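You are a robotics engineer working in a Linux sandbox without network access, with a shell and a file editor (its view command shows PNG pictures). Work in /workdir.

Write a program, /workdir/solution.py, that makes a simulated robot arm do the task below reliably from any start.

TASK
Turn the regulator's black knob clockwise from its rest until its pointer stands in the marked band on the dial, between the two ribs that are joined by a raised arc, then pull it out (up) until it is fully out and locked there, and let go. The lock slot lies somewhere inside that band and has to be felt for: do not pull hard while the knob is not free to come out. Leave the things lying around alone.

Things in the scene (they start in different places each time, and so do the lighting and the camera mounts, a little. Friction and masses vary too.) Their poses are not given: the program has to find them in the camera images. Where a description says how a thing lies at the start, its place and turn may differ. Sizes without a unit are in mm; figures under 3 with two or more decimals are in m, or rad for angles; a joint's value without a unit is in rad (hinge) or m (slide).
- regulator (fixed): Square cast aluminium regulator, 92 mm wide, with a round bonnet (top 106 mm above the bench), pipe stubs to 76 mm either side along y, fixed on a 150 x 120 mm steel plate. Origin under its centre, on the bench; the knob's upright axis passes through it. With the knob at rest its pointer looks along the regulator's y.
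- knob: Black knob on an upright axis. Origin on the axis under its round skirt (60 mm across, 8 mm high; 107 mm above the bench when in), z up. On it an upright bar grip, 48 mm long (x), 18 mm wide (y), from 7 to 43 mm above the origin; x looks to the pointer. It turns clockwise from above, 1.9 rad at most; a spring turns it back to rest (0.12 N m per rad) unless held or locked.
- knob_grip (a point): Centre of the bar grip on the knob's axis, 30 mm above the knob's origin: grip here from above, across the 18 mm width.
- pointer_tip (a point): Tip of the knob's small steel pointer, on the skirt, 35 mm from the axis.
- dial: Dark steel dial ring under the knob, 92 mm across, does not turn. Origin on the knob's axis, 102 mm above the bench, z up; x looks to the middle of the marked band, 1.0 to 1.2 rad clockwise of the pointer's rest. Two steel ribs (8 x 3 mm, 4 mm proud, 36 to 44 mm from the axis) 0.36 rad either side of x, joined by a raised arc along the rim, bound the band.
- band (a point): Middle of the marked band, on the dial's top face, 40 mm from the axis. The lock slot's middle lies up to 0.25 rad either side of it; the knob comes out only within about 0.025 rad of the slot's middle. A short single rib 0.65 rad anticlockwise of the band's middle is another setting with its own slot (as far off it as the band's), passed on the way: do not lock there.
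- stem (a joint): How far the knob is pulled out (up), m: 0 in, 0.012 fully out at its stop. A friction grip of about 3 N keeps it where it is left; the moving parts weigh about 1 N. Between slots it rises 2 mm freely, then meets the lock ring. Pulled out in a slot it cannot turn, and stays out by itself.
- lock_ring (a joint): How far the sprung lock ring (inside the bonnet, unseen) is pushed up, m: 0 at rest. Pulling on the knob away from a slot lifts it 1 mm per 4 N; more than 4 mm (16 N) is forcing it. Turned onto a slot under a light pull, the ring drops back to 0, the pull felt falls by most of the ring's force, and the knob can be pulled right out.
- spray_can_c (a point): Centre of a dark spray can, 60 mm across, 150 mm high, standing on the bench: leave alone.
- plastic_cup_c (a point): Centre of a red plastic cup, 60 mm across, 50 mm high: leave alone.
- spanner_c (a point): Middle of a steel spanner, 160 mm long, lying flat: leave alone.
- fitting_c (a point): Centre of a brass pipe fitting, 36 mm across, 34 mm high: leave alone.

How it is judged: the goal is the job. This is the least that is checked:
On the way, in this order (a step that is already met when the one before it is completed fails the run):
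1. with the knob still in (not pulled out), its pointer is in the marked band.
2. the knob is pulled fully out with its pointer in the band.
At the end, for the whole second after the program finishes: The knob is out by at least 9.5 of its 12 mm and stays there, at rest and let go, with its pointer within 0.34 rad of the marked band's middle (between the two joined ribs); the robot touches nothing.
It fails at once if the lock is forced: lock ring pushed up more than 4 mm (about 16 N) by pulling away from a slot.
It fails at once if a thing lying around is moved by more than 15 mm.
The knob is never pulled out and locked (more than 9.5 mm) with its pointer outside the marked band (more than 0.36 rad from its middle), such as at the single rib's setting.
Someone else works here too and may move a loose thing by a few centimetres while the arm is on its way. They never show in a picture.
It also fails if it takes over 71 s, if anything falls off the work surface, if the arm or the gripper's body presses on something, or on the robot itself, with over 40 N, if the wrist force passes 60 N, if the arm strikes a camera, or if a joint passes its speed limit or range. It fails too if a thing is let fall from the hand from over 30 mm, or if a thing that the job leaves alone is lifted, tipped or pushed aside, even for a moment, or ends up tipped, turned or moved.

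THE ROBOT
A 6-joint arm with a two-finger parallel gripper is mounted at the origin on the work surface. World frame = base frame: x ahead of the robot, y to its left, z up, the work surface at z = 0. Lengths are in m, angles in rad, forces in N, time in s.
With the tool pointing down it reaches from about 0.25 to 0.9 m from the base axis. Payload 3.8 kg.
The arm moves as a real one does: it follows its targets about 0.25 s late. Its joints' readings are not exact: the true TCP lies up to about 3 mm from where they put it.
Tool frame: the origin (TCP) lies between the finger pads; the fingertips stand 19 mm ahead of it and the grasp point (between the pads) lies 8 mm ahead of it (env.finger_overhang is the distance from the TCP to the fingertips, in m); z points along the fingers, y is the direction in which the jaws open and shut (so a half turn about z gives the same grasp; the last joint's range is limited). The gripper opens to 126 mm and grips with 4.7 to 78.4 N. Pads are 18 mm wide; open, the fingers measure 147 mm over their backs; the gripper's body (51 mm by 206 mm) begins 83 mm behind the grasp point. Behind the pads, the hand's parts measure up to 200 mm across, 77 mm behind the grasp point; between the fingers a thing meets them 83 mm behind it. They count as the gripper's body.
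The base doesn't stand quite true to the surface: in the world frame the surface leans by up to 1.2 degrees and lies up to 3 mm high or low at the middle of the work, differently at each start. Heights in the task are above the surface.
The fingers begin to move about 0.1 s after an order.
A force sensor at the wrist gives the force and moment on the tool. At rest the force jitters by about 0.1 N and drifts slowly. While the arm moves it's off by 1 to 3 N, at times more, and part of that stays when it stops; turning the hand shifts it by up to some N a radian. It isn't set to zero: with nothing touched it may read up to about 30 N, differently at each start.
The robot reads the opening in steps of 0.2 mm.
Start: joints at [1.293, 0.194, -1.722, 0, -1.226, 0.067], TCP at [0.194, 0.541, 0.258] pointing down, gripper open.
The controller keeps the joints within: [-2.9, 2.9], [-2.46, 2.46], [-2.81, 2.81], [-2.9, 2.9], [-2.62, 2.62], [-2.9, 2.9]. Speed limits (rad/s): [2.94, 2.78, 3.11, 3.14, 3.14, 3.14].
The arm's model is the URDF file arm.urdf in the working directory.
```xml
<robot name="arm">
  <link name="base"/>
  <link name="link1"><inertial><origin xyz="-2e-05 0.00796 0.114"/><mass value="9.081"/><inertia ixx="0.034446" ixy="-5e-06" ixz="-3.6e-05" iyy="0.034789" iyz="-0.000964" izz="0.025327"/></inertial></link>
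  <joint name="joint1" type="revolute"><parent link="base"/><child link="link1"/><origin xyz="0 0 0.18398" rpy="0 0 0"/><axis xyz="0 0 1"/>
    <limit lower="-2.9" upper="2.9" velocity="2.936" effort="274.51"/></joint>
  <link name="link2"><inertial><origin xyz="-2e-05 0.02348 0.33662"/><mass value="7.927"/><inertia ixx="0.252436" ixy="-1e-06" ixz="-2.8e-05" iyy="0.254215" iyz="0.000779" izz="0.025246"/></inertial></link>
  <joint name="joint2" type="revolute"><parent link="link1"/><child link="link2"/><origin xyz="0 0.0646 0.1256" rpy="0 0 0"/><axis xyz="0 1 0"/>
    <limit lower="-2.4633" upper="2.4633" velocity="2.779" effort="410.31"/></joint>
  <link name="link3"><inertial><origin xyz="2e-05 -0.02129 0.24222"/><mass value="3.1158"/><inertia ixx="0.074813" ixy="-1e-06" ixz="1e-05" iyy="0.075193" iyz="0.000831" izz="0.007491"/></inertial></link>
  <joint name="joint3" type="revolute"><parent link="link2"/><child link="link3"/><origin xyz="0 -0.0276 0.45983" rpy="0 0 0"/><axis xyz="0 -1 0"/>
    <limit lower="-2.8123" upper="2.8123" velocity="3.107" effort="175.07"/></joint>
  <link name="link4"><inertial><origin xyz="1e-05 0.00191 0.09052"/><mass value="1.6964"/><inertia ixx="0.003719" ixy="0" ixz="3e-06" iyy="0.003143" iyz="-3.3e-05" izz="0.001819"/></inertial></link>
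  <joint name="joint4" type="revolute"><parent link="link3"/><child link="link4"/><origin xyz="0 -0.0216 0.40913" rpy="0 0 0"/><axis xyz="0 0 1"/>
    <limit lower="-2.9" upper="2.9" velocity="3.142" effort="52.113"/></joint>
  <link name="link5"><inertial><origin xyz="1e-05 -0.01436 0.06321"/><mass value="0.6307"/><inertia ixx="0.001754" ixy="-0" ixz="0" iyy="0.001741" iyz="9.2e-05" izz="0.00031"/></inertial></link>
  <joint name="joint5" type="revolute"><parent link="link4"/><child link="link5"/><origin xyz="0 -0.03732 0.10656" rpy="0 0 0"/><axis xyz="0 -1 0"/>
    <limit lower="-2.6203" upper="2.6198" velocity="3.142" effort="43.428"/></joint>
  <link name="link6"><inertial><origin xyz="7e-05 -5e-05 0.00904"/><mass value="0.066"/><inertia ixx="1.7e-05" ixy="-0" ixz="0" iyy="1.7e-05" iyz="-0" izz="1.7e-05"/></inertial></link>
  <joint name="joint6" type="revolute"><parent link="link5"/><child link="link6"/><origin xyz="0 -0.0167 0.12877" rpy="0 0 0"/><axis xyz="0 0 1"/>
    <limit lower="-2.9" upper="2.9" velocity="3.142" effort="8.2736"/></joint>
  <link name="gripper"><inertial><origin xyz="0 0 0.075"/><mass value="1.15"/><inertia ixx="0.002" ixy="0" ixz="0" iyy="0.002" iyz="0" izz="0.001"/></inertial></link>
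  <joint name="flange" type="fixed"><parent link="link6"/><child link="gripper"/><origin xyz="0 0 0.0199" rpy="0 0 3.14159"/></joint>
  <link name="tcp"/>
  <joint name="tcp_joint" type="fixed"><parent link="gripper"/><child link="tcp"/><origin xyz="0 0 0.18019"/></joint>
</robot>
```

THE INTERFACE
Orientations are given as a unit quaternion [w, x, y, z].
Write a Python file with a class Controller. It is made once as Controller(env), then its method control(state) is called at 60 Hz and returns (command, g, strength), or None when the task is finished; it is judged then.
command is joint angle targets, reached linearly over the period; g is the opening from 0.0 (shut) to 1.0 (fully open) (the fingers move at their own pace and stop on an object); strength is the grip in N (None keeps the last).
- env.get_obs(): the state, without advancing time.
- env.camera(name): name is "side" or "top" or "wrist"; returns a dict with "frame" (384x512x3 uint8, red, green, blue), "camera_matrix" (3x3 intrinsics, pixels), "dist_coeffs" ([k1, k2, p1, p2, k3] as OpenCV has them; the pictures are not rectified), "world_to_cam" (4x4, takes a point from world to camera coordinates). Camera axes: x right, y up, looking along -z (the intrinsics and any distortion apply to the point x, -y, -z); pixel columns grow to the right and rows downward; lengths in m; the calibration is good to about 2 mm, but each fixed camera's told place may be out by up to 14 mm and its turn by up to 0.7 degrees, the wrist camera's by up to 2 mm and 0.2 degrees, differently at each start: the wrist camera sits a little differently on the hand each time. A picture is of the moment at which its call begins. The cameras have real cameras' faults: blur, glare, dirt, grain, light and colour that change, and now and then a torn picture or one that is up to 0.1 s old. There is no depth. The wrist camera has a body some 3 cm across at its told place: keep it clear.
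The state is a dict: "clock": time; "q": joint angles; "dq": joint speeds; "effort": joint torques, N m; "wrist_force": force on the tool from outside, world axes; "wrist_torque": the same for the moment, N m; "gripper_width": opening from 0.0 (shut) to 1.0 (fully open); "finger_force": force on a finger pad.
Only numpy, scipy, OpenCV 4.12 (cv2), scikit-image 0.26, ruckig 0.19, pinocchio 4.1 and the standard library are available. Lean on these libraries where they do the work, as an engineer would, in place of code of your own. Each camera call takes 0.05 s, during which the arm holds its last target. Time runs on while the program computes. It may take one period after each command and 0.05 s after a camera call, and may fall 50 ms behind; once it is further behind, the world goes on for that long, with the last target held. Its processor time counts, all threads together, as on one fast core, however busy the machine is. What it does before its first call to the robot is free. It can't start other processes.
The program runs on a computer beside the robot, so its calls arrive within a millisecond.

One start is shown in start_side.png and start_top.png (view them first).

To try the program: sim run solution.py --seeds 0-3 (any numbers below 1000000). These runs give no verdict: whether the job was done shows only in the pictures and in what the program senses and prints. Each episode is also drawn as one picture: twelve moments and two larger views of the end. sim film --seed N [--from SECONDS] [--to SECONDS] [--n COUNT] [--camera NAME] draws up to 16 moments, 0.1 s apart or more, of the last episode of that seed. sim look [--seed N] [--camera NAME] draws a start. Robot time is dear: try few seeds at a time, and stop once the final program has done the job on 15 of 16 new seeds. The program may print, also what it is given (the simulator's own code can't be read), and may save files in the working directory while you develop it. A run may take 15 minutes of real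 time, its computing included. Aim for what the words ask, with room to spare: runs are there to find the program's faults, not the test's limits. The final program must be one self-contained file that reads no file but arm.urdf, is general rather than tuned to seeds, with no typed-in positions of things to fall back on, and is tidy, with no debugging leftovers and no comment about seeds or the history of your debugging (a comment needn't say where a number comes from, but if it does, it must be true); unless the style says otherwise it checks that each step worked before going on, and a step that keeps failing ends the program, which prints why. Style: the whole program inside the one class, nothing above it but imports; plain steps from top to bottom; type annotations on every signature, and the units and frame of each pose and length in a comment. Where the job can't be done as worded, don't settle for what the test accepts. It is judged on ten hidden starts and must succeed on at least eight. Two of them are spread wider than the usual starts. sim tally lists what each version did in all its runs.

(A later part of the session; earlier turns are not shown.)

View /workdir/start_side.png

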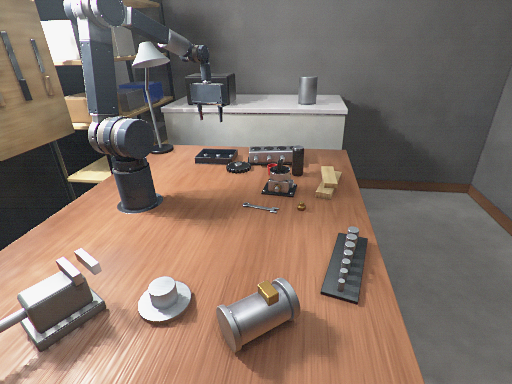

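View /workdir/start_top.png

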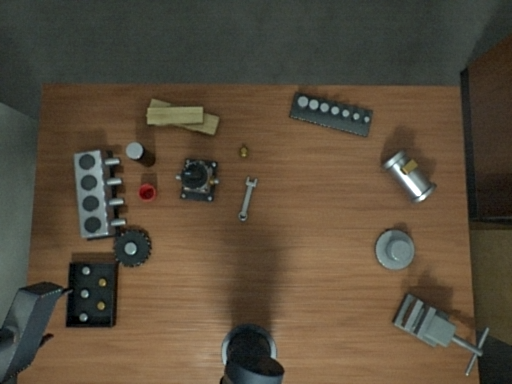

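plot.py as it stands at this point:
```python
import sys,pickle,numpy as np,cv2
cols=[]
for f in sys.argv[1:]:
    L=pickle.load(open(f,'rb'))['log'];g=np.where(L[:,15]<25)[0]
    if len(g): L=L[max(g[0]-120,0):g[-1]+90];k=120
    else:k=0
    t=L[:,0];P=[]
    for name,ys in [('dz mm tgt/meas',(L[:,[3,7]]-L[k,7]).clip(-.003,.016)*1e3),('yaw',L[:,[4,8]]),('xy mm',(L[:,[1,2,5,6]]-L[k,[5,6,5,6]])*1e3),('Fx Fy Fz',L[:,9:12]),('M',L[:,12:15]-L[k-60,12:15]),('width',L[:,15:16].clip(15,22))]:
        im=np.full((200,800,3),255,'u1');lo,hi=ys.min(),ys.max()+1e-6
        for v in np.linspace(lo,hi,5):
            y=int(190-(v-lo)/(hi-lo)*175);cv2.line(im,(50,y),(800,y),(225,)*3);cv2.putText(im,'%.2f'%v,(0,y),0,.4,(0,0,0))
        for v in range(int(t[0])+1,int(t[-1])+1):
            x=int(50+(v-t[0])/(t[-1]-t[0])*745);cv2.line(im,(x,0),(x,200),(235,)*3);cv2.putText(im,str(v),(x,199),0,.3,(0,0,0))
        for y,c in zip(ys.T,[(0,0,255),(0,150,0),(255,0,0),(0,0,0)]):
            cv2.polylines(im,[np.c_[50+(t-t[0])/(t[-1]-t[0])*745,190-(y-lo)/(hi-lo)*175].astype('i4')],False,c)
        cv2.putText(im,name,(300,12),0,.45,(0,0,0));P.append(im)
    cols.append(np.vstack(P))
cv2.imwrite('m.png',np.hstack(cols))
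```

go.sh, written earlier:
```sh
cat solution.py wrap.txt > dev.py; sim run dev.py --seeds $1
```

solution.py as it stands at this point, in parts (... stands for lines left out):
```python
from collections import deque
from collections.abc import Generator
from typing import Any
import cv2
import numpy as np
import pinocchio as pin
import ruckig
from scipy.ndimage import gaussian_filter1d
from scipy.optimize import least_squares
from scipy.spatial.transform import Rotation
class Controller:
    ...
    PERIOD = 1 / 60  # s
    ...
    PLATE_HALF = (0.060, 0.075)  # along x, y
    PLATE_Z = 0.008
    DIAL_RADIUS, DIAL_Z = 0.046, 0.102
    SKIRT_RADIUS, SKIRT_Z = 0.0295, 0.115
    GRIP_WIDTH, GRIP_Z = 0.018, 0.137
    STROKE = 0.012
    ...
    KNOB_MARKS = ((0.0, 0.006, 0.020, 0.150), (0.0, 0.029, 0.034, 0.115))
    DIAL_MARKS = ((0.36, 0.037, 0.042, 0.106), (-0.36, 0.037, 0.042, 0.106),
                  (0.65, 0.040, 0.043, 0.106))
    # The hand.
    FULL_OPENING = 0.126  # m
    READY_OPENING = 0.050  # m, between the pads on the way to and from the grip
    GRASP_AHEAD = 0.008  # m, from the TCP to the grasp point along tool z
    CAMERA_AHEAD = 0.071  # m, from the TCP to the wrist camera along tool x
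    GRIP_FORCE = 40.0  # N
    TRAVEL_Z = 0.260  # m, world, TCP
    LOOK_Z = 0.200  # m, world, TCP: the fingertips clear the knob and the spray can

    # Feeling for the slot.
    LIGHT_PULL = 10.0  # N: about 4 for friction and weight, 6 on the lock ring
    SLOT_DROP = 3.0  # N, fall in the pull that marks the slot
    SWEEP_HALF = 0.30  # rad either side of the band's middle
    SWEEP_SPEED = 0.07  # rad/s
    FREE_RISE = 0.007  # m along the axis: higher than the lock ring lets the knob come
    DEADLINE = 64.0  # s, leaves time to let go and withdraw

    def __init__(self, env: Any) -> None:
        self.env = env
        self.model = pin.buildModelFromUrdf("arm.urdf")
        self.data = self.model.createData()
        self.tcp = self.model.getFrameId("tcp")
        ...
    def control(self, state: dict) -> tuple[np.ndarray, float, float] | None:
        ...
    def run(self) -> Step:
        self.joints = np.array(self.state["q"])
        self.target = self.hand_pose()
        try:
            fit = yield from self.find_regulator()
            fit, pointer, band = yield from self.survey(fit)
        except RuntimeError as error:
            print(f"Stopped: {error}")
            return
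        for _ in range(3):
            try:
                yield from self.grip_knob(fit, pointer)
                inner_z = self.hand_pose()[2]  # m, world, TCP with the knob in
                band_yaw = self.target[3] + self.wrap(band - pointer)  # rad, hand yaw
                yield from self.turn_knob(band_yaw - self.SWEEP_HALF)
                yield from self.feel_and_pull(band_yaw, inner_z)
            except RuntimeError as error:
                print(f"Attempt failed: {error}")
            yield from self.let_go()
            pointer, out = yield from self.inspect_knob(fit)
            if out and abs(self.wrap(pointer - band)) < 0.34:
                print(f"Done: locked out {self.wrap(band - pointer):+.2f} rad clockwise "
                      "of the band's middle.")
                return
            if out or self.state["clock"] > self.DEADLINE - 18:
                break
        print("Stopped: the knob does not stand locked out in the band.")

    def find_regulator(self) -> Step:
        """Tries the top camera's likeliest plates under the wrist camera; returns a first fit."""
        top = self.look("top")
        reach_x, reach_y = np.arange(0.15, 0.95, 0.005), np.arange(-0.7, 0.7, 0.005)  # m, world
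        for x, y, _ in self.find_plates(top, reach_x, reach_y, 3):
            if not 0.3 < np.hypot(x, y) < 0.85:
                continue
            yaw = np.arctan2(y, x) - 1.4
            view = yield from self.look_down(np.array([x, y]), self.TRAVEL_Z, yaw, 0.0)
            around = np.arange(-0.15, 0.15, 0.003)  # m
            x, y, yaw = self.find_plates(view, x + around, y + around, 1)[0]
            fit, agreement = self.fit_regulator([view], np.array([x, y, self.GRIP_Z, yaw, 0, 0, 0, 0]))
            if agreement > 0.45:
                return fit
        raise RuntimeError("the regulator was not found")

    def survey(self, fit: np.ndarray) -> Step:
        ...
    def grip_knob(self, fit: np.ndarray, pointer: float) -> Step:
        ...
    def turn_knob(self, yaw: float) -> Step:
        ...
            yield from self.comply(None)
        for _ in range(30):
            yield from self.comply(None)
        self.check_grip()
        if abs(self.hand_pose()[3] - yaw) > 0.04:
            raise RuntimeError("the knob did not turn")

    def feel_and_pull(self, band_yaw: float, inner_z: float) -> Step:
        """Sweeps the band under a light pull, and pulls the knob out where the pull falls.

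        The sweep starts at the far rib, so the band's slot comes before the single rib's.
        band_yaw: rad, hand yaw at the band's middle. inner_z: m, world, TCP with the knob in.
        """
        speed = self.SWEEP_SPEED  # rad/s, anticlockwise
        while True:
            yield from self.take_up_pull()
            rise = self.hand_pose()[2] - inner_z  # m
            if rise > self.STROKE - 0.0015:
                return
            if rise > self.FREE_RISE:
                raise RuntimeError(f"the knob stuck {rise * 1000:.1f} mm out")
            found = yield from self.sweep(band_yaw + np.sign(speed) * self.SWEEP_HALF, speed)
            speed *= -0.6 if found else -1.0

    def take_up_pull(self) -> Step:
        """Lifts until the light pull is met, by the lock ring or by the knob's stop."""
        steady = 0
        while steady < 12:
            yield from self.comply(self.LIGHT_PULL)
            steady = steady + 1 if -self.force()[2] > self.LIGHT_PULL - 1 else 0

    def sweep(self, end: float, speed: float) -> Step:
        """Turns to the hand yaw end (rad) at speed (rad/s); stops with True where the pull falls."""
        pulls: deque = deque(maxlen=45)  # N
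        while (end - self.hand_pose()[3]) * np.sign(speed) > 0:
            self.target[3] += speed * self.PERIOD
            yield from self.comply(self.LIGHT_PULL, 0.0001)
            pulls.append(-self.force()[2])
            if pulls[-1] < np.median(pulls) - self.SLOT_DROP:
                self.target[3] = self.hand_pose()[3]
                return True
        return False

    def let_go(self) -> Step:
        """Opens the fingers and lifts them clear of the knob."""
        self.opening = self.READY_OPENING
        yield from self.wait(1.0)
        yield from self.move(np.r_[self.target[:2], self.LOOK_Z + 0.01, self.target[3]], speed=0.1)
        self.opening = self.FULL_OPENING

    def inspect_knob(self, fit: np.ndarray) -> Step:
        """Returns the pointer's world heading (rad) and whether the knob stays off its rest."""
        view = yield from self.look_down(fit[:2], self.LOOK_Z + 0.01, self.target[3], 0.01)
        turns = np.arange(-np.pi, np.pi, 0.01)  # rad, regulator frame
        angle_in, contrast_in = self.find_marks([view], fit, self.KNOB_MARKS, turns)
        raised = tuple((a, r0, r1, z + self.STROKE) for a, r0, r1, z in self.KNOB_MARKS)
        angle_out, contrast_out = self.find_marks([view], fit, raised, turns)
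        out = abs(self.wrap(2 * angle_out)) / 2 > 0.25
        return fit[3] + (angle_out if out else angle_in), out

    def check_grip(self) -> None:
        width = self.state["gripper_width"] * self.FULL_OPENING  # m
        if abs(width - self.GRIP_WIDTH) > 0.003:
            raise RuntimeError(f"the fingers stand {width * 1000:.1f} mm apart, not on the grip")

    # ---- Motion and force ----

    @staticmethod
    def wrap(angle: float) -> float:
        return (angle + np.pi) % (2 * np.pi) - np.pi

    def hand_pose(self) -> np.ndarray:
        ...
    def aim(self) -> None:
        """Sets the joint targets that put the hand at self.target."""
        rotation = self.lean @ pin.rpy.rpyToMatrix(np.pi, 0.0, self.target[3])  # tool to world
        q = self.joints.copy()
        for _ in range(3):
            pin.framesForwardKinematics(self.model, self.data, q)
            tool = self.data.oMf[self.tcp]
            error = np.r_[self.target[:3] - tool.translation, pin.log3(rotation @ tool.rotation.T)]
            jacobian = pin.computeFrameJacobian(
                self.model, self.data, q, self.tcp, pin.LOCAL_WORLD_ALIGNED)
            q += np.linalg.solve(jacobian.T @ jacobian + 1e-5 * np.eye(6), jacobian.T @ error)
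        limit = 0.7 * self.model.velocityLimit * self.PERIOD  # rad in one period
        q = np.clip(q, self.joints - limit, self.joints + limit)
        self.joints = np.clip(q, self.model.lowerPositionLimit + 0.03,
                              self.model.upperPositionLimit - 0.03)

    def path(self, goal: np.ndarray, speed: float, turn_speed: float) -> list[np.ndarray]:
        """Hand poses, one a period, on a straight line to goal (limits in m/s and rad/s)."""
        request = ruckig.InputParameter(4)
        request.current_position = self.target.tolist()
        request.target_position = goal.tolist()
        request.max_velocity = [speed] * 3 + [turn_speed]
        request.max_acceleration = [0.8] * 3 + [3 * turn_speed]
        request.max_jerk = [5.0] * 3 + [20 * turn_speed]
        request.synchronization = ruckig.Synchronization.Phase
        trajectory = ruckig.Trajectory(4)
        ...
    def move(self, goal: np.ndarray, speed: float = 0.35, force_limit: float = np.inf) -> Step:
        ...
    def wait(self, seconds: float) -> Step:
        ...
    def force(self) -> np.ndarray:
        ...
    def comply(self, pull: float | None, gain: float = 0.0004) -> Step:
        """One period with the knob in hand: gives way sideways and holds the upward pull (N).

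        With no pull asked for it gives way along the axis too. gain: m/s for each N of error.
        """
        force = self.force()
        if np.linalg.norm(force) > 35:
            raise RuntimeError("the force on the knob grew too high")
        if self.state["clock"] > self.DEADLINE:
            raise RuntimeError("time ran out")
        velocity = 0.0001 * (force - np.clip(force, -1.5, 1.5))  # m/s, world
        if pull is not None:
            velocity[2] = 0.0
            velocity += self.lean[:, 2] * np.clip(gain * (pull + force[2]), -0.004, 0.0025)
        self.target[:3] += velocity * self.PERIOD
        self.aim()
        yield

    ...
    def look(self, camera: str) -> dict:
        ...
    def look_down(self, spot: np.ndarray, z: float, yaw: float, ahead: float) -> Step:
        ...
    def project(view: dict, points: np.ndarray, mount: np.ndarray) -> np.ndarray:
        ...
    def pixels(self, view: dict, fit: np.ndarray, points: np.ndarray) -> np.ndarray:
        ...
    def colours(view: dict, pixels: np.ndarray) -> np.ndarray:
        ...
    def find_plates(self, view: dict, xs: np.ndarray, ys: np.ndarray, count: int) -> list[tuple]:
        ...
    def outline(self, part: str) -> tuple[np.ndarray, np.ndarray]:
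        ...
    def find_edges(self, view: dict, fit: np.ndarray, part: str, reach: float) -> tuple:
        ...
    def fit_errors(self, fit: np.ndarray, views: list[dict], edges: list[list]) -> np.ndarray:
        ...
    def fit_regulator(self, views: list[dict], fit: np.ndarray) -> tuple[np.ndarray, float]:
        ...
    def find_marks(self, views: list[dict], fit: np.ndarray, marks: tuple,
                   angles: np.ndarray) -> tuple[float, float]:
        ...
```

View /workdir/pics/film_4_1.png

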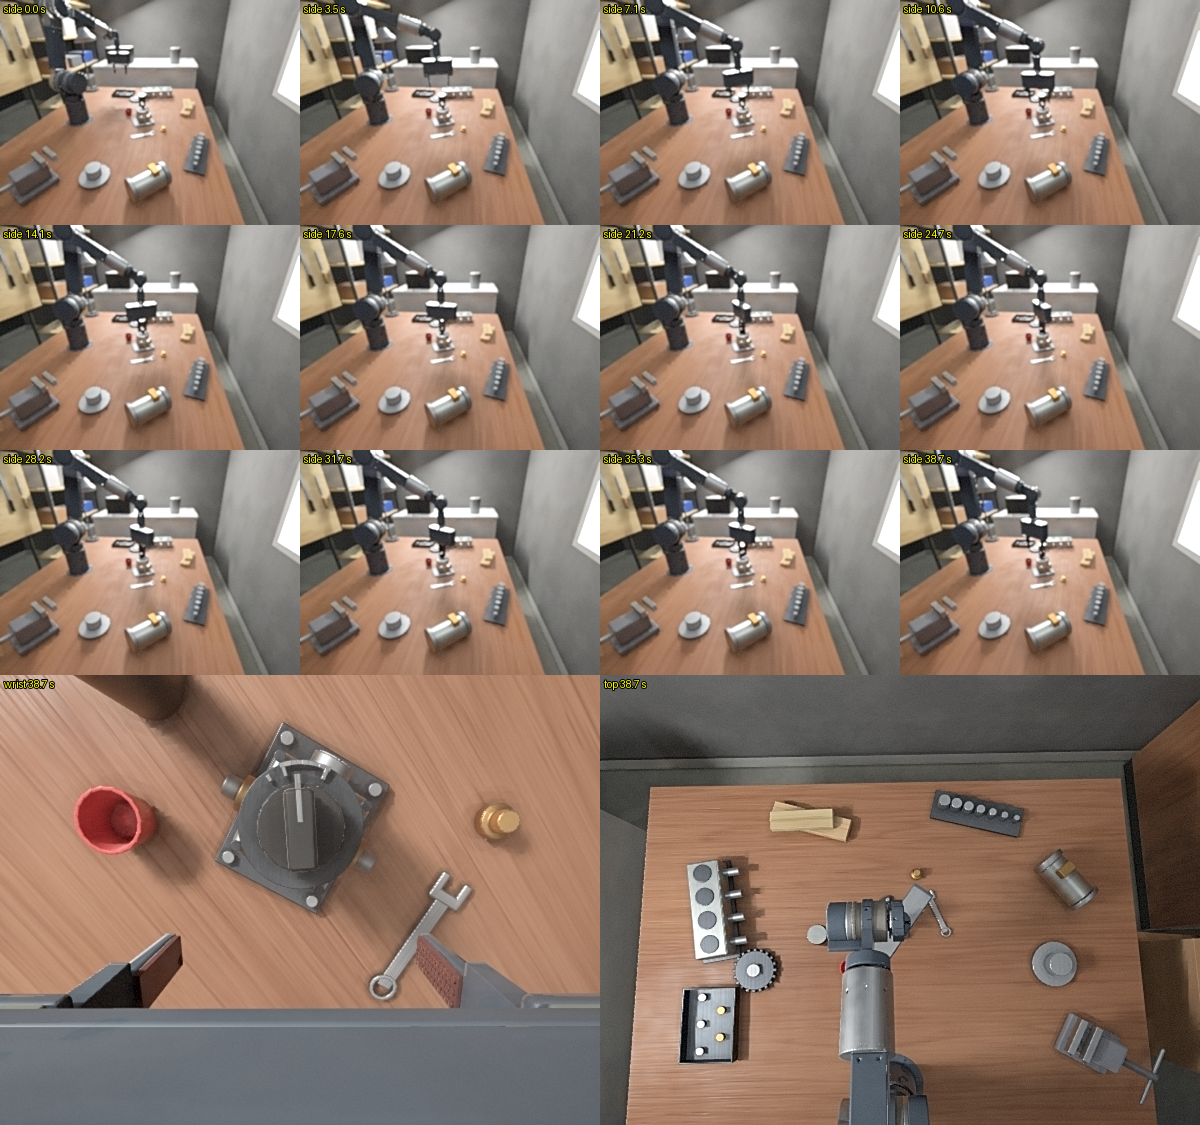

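```bash
cd /workdir; python - <<'E'
s=open('solution.py').read()
def rep(a,b):
    global s
    assert s.count(a)==1,a
    s=s.replace(a,b)
def between(a,b,new):
    global s
    i=s.index(a);j=s.index(b,i);s=s[:i]+new+s[j:]
rep("    LIGHT_PULL = 10.0  # N: about 4 for friction and weight, 6 on the lock ring\n",
"    FREE_PULL = 4.0  # N: the stem's friction and weight\n    LIGHT_PULL = 10.5  # N: the free pull, and the rest on the lock ring\n")
rep("    FREE_RISE = 0.007  # m along the axis: higher than the lock ring lets the knob come\n    DEADLINE = 64.0  # s, leaves time to let go and withdraw",
"    RING_RISE = 0.007  # m, world z: more than the knob rises against the lock ring\n    DEADLINE = 62.0  # s, leaves time to let go, withdraw and inspect")
between("        for _ in range(3):\n            try:","    def find_regulator",'''        for _ in range(3):
            try:
                yield from self.grip_knob(fit, pointer)
                inner_z = self.hand_pose()[2]  # m, world, TCP with the knob in
                band_yaw = self.target[3] + self.wrap(band - pointer)  # rad, hand yaw
                yield from self.turn_knob(band_yaw - self.SWEEP_HALF)
                yield from self.zero_pull(inner_z)
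                yield from self.feel_and_pull(band_yaw, inner_z)
            except RuntimeError as error:
                print(f"Attempt failed: {error}")
            yield from self.let_go()
            seen, rise = yield from self.inspect_knob(fit)
            offset = self.wrap(band - seen)  # rad, clockwise of the band's middle
            verdict = f"the knob looks {rise * 1000:.0f} mm out, {offset:+.2f} rad from the band's middle"
            if rise > self.RING_RISE and abs(offset) < 0.34:
                print(f"Done: {verdict}.")
                return
            back_at_rest = abs(self.wrap(seen - pointer)) < 0.2
            if not back_at_rest or self.state["clock"] > self.DEADLINE - 18:
                break
        print(f"Stopped: {verdict}.")

''')
between("    def feel_and_pull","    def take_up_pull",'''    def zero_pull(self, inner_z: float) -> Step:
        """Lifts through the knob's free 2 mm, where the pull is known, to correct the tare.

        inner_z: m, world, TCP with the knob in.
        """
        pulls = []  # N
        while (rise := self.hand_pose()[2] - inner_z) < 0.0015:
            if -self.force()[2] > self.LIGHT_PULL + 2:
                raise RuntimeError("the knob does not rise")
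            if rise > 0.0007:
                pulls.append(-self.force()[2])
            yield from self.comply(self.LIGHT_PULL + 4)
        if len(pulls) > 5:
            self.tare[2] += np.clip(self.FREE_PULL - np.median(pulls), -4.0, 4.0)

    def feel_and_pull(self, band_yaw: float, inner_z: float) -> Step:
        """Sweeps the band under a light pull, and pulls the knob out where the pull falls.

        The sweep starts at the far rib, so the band's slot comes before the single rib's.
        band_yaw: rad, hand yaw at the band's middle. inner_z: m, world, TCP with the knob in.
        """
        side = 1  # the end of the band being swept to: 1 anticlockwise, -1 clockwise
        fell = False
        while True:
            yield from self.take_up_pull()
            rise = self.hand_pose()[2] - inner_z  # m
            if rise > self.STROKE - 0.0015:
                return
            if rise > self.RING_RISE:
                raise RuntimeError(f"the knob stuck {rise * 1000:.1f} mm out")
            if fell:  # the knob did not come: the slot may lie just behind
                behind = np.clip(self.target[3] - side * 0.06 - band_yaw, -self.SWEEP_HALF, self.SWEEP_HALF)
                fell = yield from self.sweep(band_yaw + behind, self.SWEEP_SPEED / 2)
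            else:
                fell = yield from self.sweep(band_yaw + side * self.SWEEP_HALF, self.SWEEP_SPEED)
                side = side if fell else -side

''')
between('        pulls: deque = deque(maxlen=45)','            yield from self.comply(self.LIGHT_PULL, 0.0001)','''        pulls: deque = deque(maxlen=45)  # N
        direction = np.sign(end - self.hand_pose()[3])
        while (end - self.hand_pose()[3]) * direction > 0:
            if abs(self.target[3] - self.hand_pose()[3]) > 0.08:
                raise RuntimeError("the knob jammed while turning")
            self.target[3] += direction * speed * self.PERIOD
''')
between("    def inspect_knob","    def check_grip",'''    def inspect_knob(self, fit: np.ndarray) -> Step:
        """Returns the pointer's world heading (rad) and the knob's rise (m), from two views."""
        yaw = self.target[3]
        sideways = 0.05 * np.array([-np.sin(yaw), np.cos(yaw)])  # m, world, across the grip
        views = []
        for spot in (fit[:2] + sideways, fit[:2] - sideways):
            views.append((yield from self.look_down(spot, self.CLEAR_Z, yaw, 0.01)))
        turns = np.arange(-np.pi, np.pi, 0.02)  # rad, regulator frame
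        findings = []
        for rise in np.arange(-0.002, self.STROKE + 0.005, 0.001):  # m
            marks = tuple((turn, inner, outer, z + rise) for turn, inner, outer, z in self.KNOB_MARKS)
            angle, contrast = self.find_marks(views, fit, marks, turns)
            findings.append((contrast, fit[3] + angle, rise))
        return max(findings)[1:]

''')
rep("self.LOOK_Z + 0.01, self.target[3]], speed=0.1)\n        self.opening = self.FULL_OPENING","self.CLEAR_Z, self.target[3]], speed=0.1)")
rep("the spray can\n","the spray can\n    CLEAR_Z = 0.215  # m, world, TCP: they clear the knob when it is out\n")
rep("np.clip(force, -1.5, 1.5)","np.clip(force, -3.0, 3.0)")
open('solution.py','w').write(s)
w=open('wrap.txt').read()
w=w.replace("print('marks %.3f %.1f'%r,end='; ');","(len(a[0])>2 and print('marks %.3f %.1f'%r,end='; '));").replace("(e-np.sign(v)*s.SWEEP_HALF-s.hand_pose()[3])","(s.by-s.hand_pose()[3])")
w+='''    def feel_and_pull(s,b,z):
        s.by=b
        yield from _C.feel_and_pull(s,b,z)
        print('RISE %.1f'%(1e3*(s.hand_pose()[2]-z)))
    def zero_pull(s,z):
        t=s.tare[2]
        yield from _C.zero_pull(s,z)
        print('tare fix %.1f'%(s.tare[2]-t))
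'''
open('wrap.txt','w').write(w)
E
sh go.sh 2-5; python plot.py $(ls -t d/r_* | head -2)
```

View /workdir/m.png

```text
seed 2: ran (37.57 s, 0.3 s of it while the program computed)
  peaks (forces smoothed over 0.04 s; joint_speed as a share of its limit): {'wrist_N': 17.32, 'joint_speed': 0.51}
  printed:
    fit [ 0.4801  0.0551  0.1403  1.1521  0.0154 -0.0004 -0.     -0.    ] 0.85
    fit [ 0.482   0.0545  0.1398  1.1516  0.015  -0.0019  0.0016 -0.0011] 0.79
    marks 0.015 63.1; marks -1.070 56.9; tare fix -0.0
    pull t=21.7-23.9 dz=2.4 [ 8.2 -1.9 -9.7]; sweep True at 0.018; pull t=28.1-31.3 dz=7.6 [ -0.1   7.8 -11.7]; RISE 12.3
    Done: the knob looks 11 mm out, -0.03 rad from the band's middle.
    d/r_1799216837_546.pkl
seed 3: ran (35.45 s, 0.37 s of it while the program computed)
  peaks (forces smoothed over 0.04 s; joint_speed as a share of its limit): {'wrist_N': 16.3, 'joint_speed': 0.5}
  printed:
    fit [ 0.5986 -0.0402  0.1384  1.6451  0.0106 -0.0216 -0.     -0.    ] 0.82
    fit [ 0.5996 -0.0396  0.1394  1.6453  0.0068 -0.0188  0.0008  0.0003] 0.75
    marks 0.010 114.5; marks -1.000 75.5; tare fix 0.1
    pull t=22.0-25.2 dz=2.3 [ 6.4 -0.2 -9.8]; sweep True at 0.256; pull t=26.0-29.1 dz=8.0 [  3.4  10.2 -11. ]; RISE 12.3
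    Done: the knob looks 11 mm out, +0.20 rad from the band's middle.
    d/r_1799216834_48.pkl
seed 4: ran (32.77 s, 0.31 s of it while the program computed)
  peaks (forces smoothed over 0.04 s; joint_speed as a share of its limit): {'wrist_N': 26.14, 'joint_speed': 0.5}
  printed:
    fit [ 0.5941 -0.0009  0.1396  1.1453  0.0012  0.0094 -0.     -0.    ] 0.78
    fit [ 0.5949 -0.      0.1403  1.1451 -0.0012  0.0102  0.0007  0.0008] 0.73
    marks -0.005 105.4; marks -1.145 73.8; tare fix -0.0
    pull t=22.3-24.8 dz=2.3 [ 8.1  2.5 -9.8]; sweep True at 0.243; pull t=25.8-26.5 dz=8.1 [  0.1   2.4 -23.4]; RISE 12.4
    Done: the knob looks 11 mm out, +0.18 rad from the band's middle.
    d/r_1799216830_153.pkl
seed 5: ran (41.24 s, 0.39 s of it while the program computed)
  peaks (forces smoothed over 0.04 s; joint_speed as a share of its limit): {'wrist_N': 18.04, 'joint_speed': 0.5}
  printed:
    fit [ 0.6232  0.1501  0.1413  1.347   0.0188  0.0028 -0.     -0.    ] 0.89
    fit [0.6238 0.1525 0.1414 1.3473 0.0178 0.0018 0.0016 0.002 ] 0.78
    marks 0.020 68.2; marks -1.105 60.3; tare fix -0.2
    pull t=22.5-24.8 dz=2.3 [ 7.6 -0.8 -9.8]; sweep True at -0.095; pull t=30.6-35.0 dz=6.9 [  0.2   6.4 -11.3]; RISE 12.3
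    Done: the knob looks 11 mm out, -0.14 rad from the band's middle.
    d/r_1799216844_215.pkl
seed 2 drawn, picture: /workdir/pics/film_8_2.png
seed 3 drawn, picture: /workdir/pics/film_8_3.png
seed 4 drawn, picture: /workdir/pics/film_8_4.png
seed 5 drawn, picture: /workdir/pics/film_8_5.png
4 run
```

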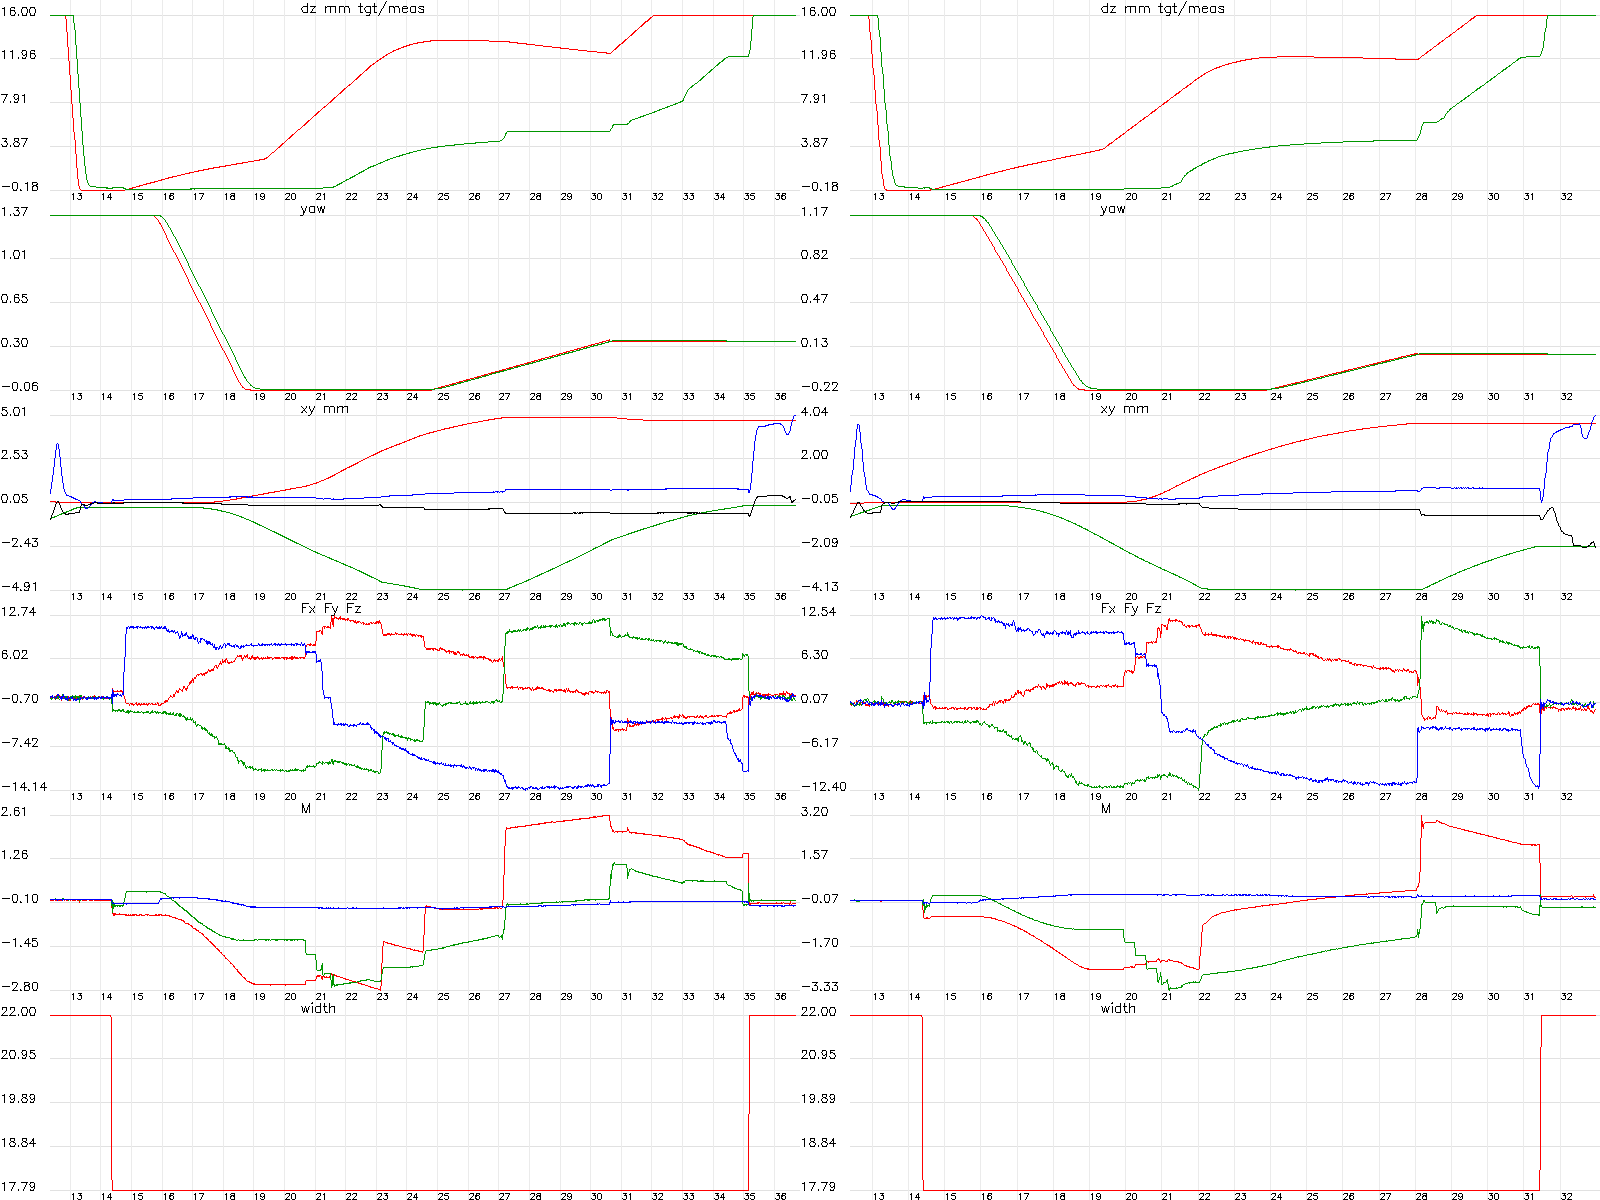

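```bash
cd /workdir; python plot.py d/r_1799216830_153.pkl d/r_1799216834_48.pkl
```

View /workdir/m.png

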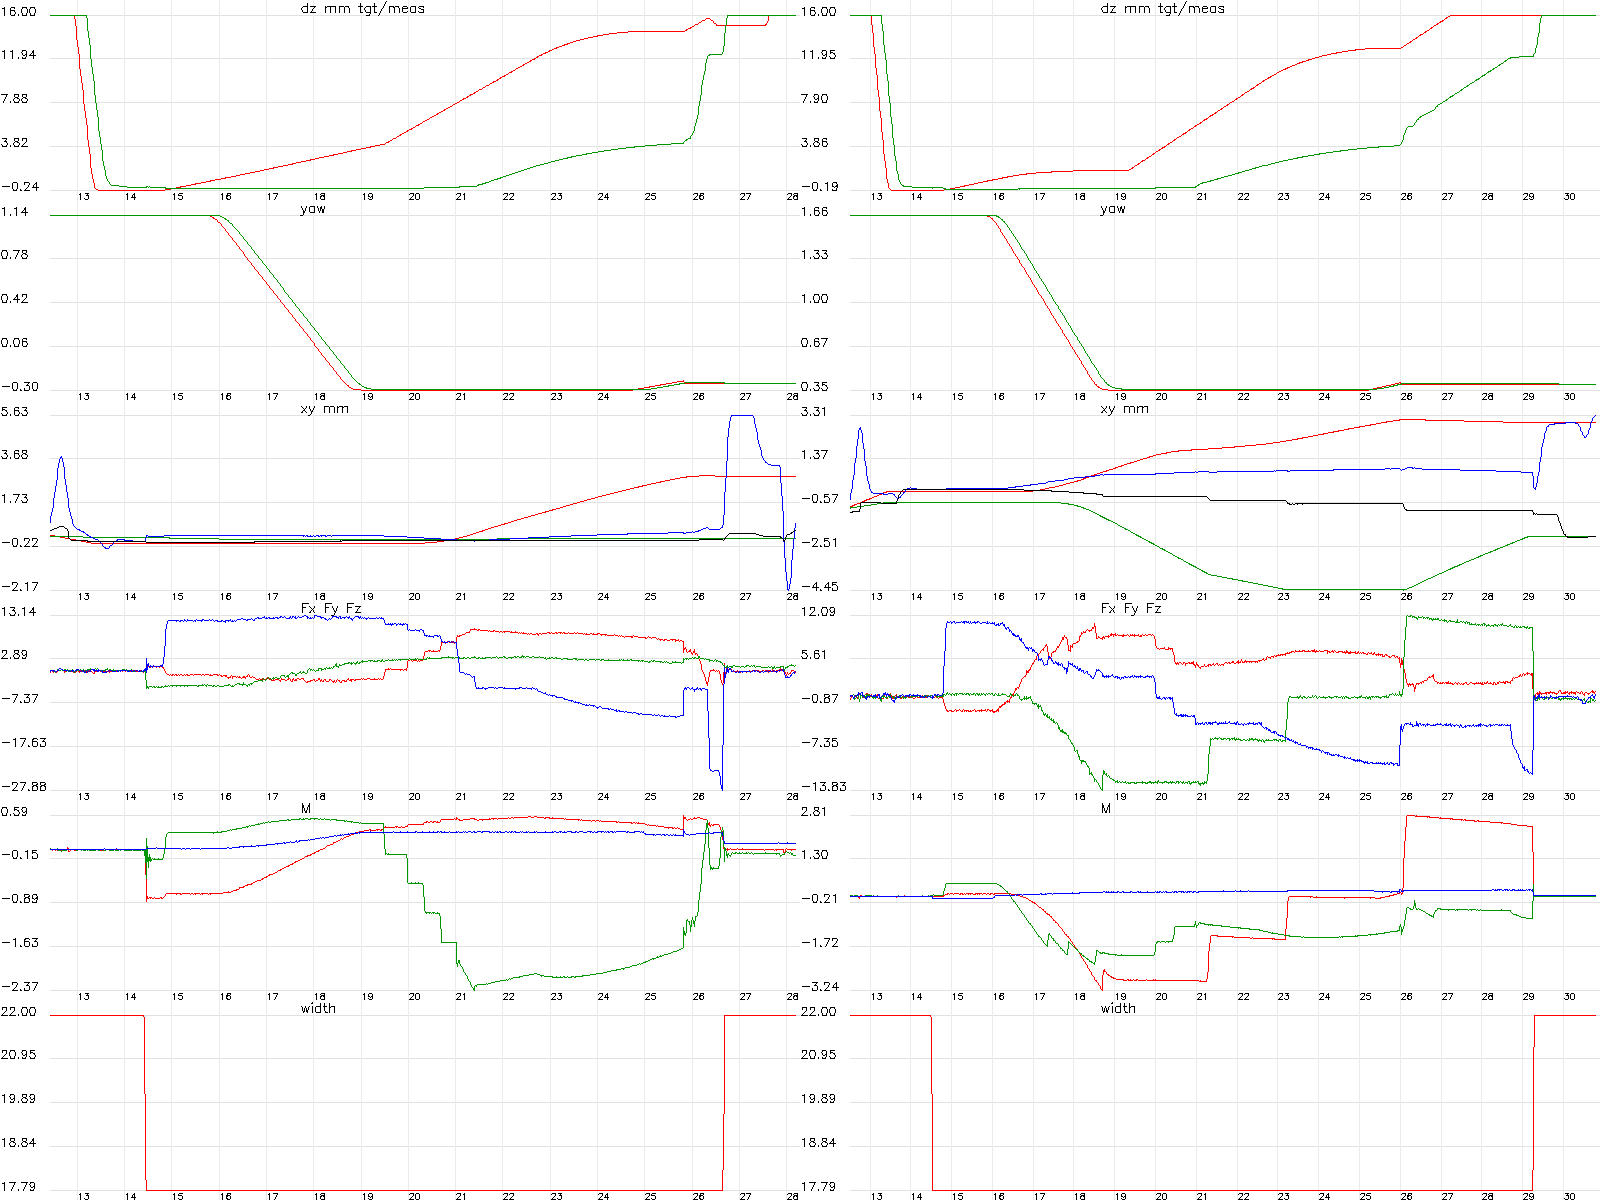

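```bash
cd /workdir; sed -i "s/st\['finger_force'\]\])/st['finger_force'],s.joints,st['q'],st['effort'],st['dq']])/" wrap.txt; sh go.sh 4
cat > plotj.py <<'E'
import sys,pickle,numpy as np,cv2,pinocchio as pin
m=pin.buildModelFromUrdf('arm.urdf');D=m.createData();fid=m.getFrameId('tcp')
L=pickle.load(open(sys.argv[1],'rb'))['log'];g=np.where(L[:,15]<25)[0];L=L[g[0]-180:g[-1]+150]
t=L[:,0];qt,q,ef=L[:,17:23],L[:,23:29],L[:,29:35]
G=np.array([pin.computeGeneralizedGravity(m,D,x).copy() for x in q])
X=np.array([pin.computeFrameJacobian(m,D,x,fid,pin.LOCAL_WORLD_ALIGNED)[:3].T@f for x,f in zip(q,L[:,9:12])])
def pl(name,ys):
    im=np.full((200,800,3),255,'u1');lo,hi=ys.min(),ys.max()+1e-6
    for v in np.linspace(lo,hi,5):
        y=int(190-(v-lo)/(hi-lo)*175);cv2.line(im,(50,y),(800,y),(225,)*3);cv2.putText(im,'%.2f'%v,(0,y),0,.4,(0,0,0))
    for v in range(int(t[0])+1,int(t[-1])+1):
        x=int(50+(v-t[0])/(t[-1]-t[0])*745);cv2.line(im,(x,0),(x,200),(235,)*3);cv2.putText(im,str(v),(x,199),0,.3,(0,0,0))
    for y,c in zip(ys.T,[(0,0,255),(0,150,0),(255,0,0),(0,0,0)]):
        cv2.polylines(im,[np.c_[50+(t-t[0])/(t[-1]-t[0])*745,190-(y-lo)/(hi-lo)*175].astype('i4')],False,c)
    cv2.putText(im,name,(300,12),0,.45,(0,0,0));return im
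R=[np.hstack([pl(f'q{j+1} mrad tgt/meas',((np.c_[qt[:,j],q[:,j]]-q[180,j])*1e3).clip(-35,35)),pl('effort-grav / -JtF',np.c_[ef[:,j]-G[:,j],-X[:,j]])]) for j in range(5)]
R.append(np.hstack([pl('z',(L[:,[3,7]]-L[180,7]).clip(-.003,.02)*1e3),pl('F',L[:,9:12])]))
cv2.imwrite('m.png',np.vstack(R))
E
python plotj.py $(ls -t d/r_* | head -1)
```

View /workdir/m.png

```text
seed 4: ran (33.88 s, 0.55 s of it while the program computed)
  peaks (forces smoothed over 0.04 s; joint_speed as a share of its limit): {'wrist_N': 37.31, 'joint_speed': 0.5}
  printed:
    fit [ 0.5941 -0.0008  0.1395  1.1453  0.0008  0.0095 -0.     -0.    ] 0.77
    fit [ 0.5949 -0.      0.1404  1.1453 -0.0007  0.0102  0.0008  0.0007] 0.76
    marks -0.005 106.1; marks -1.140 71.9; tare fix -0.1
    pull t=22.6-25.0 dz=2.4 [  8.4  -2.3 -10. ]; sweep True at 0.249; Attempt failed: the force on the knob grew too high
    Done: the knob looks 10 mm out, +0.18 rad from the band's middle.
    d/r_1799216948_356.pkl
seed 4 drawn, picture: /workdir/pics/film_9_4.png
1 run
```

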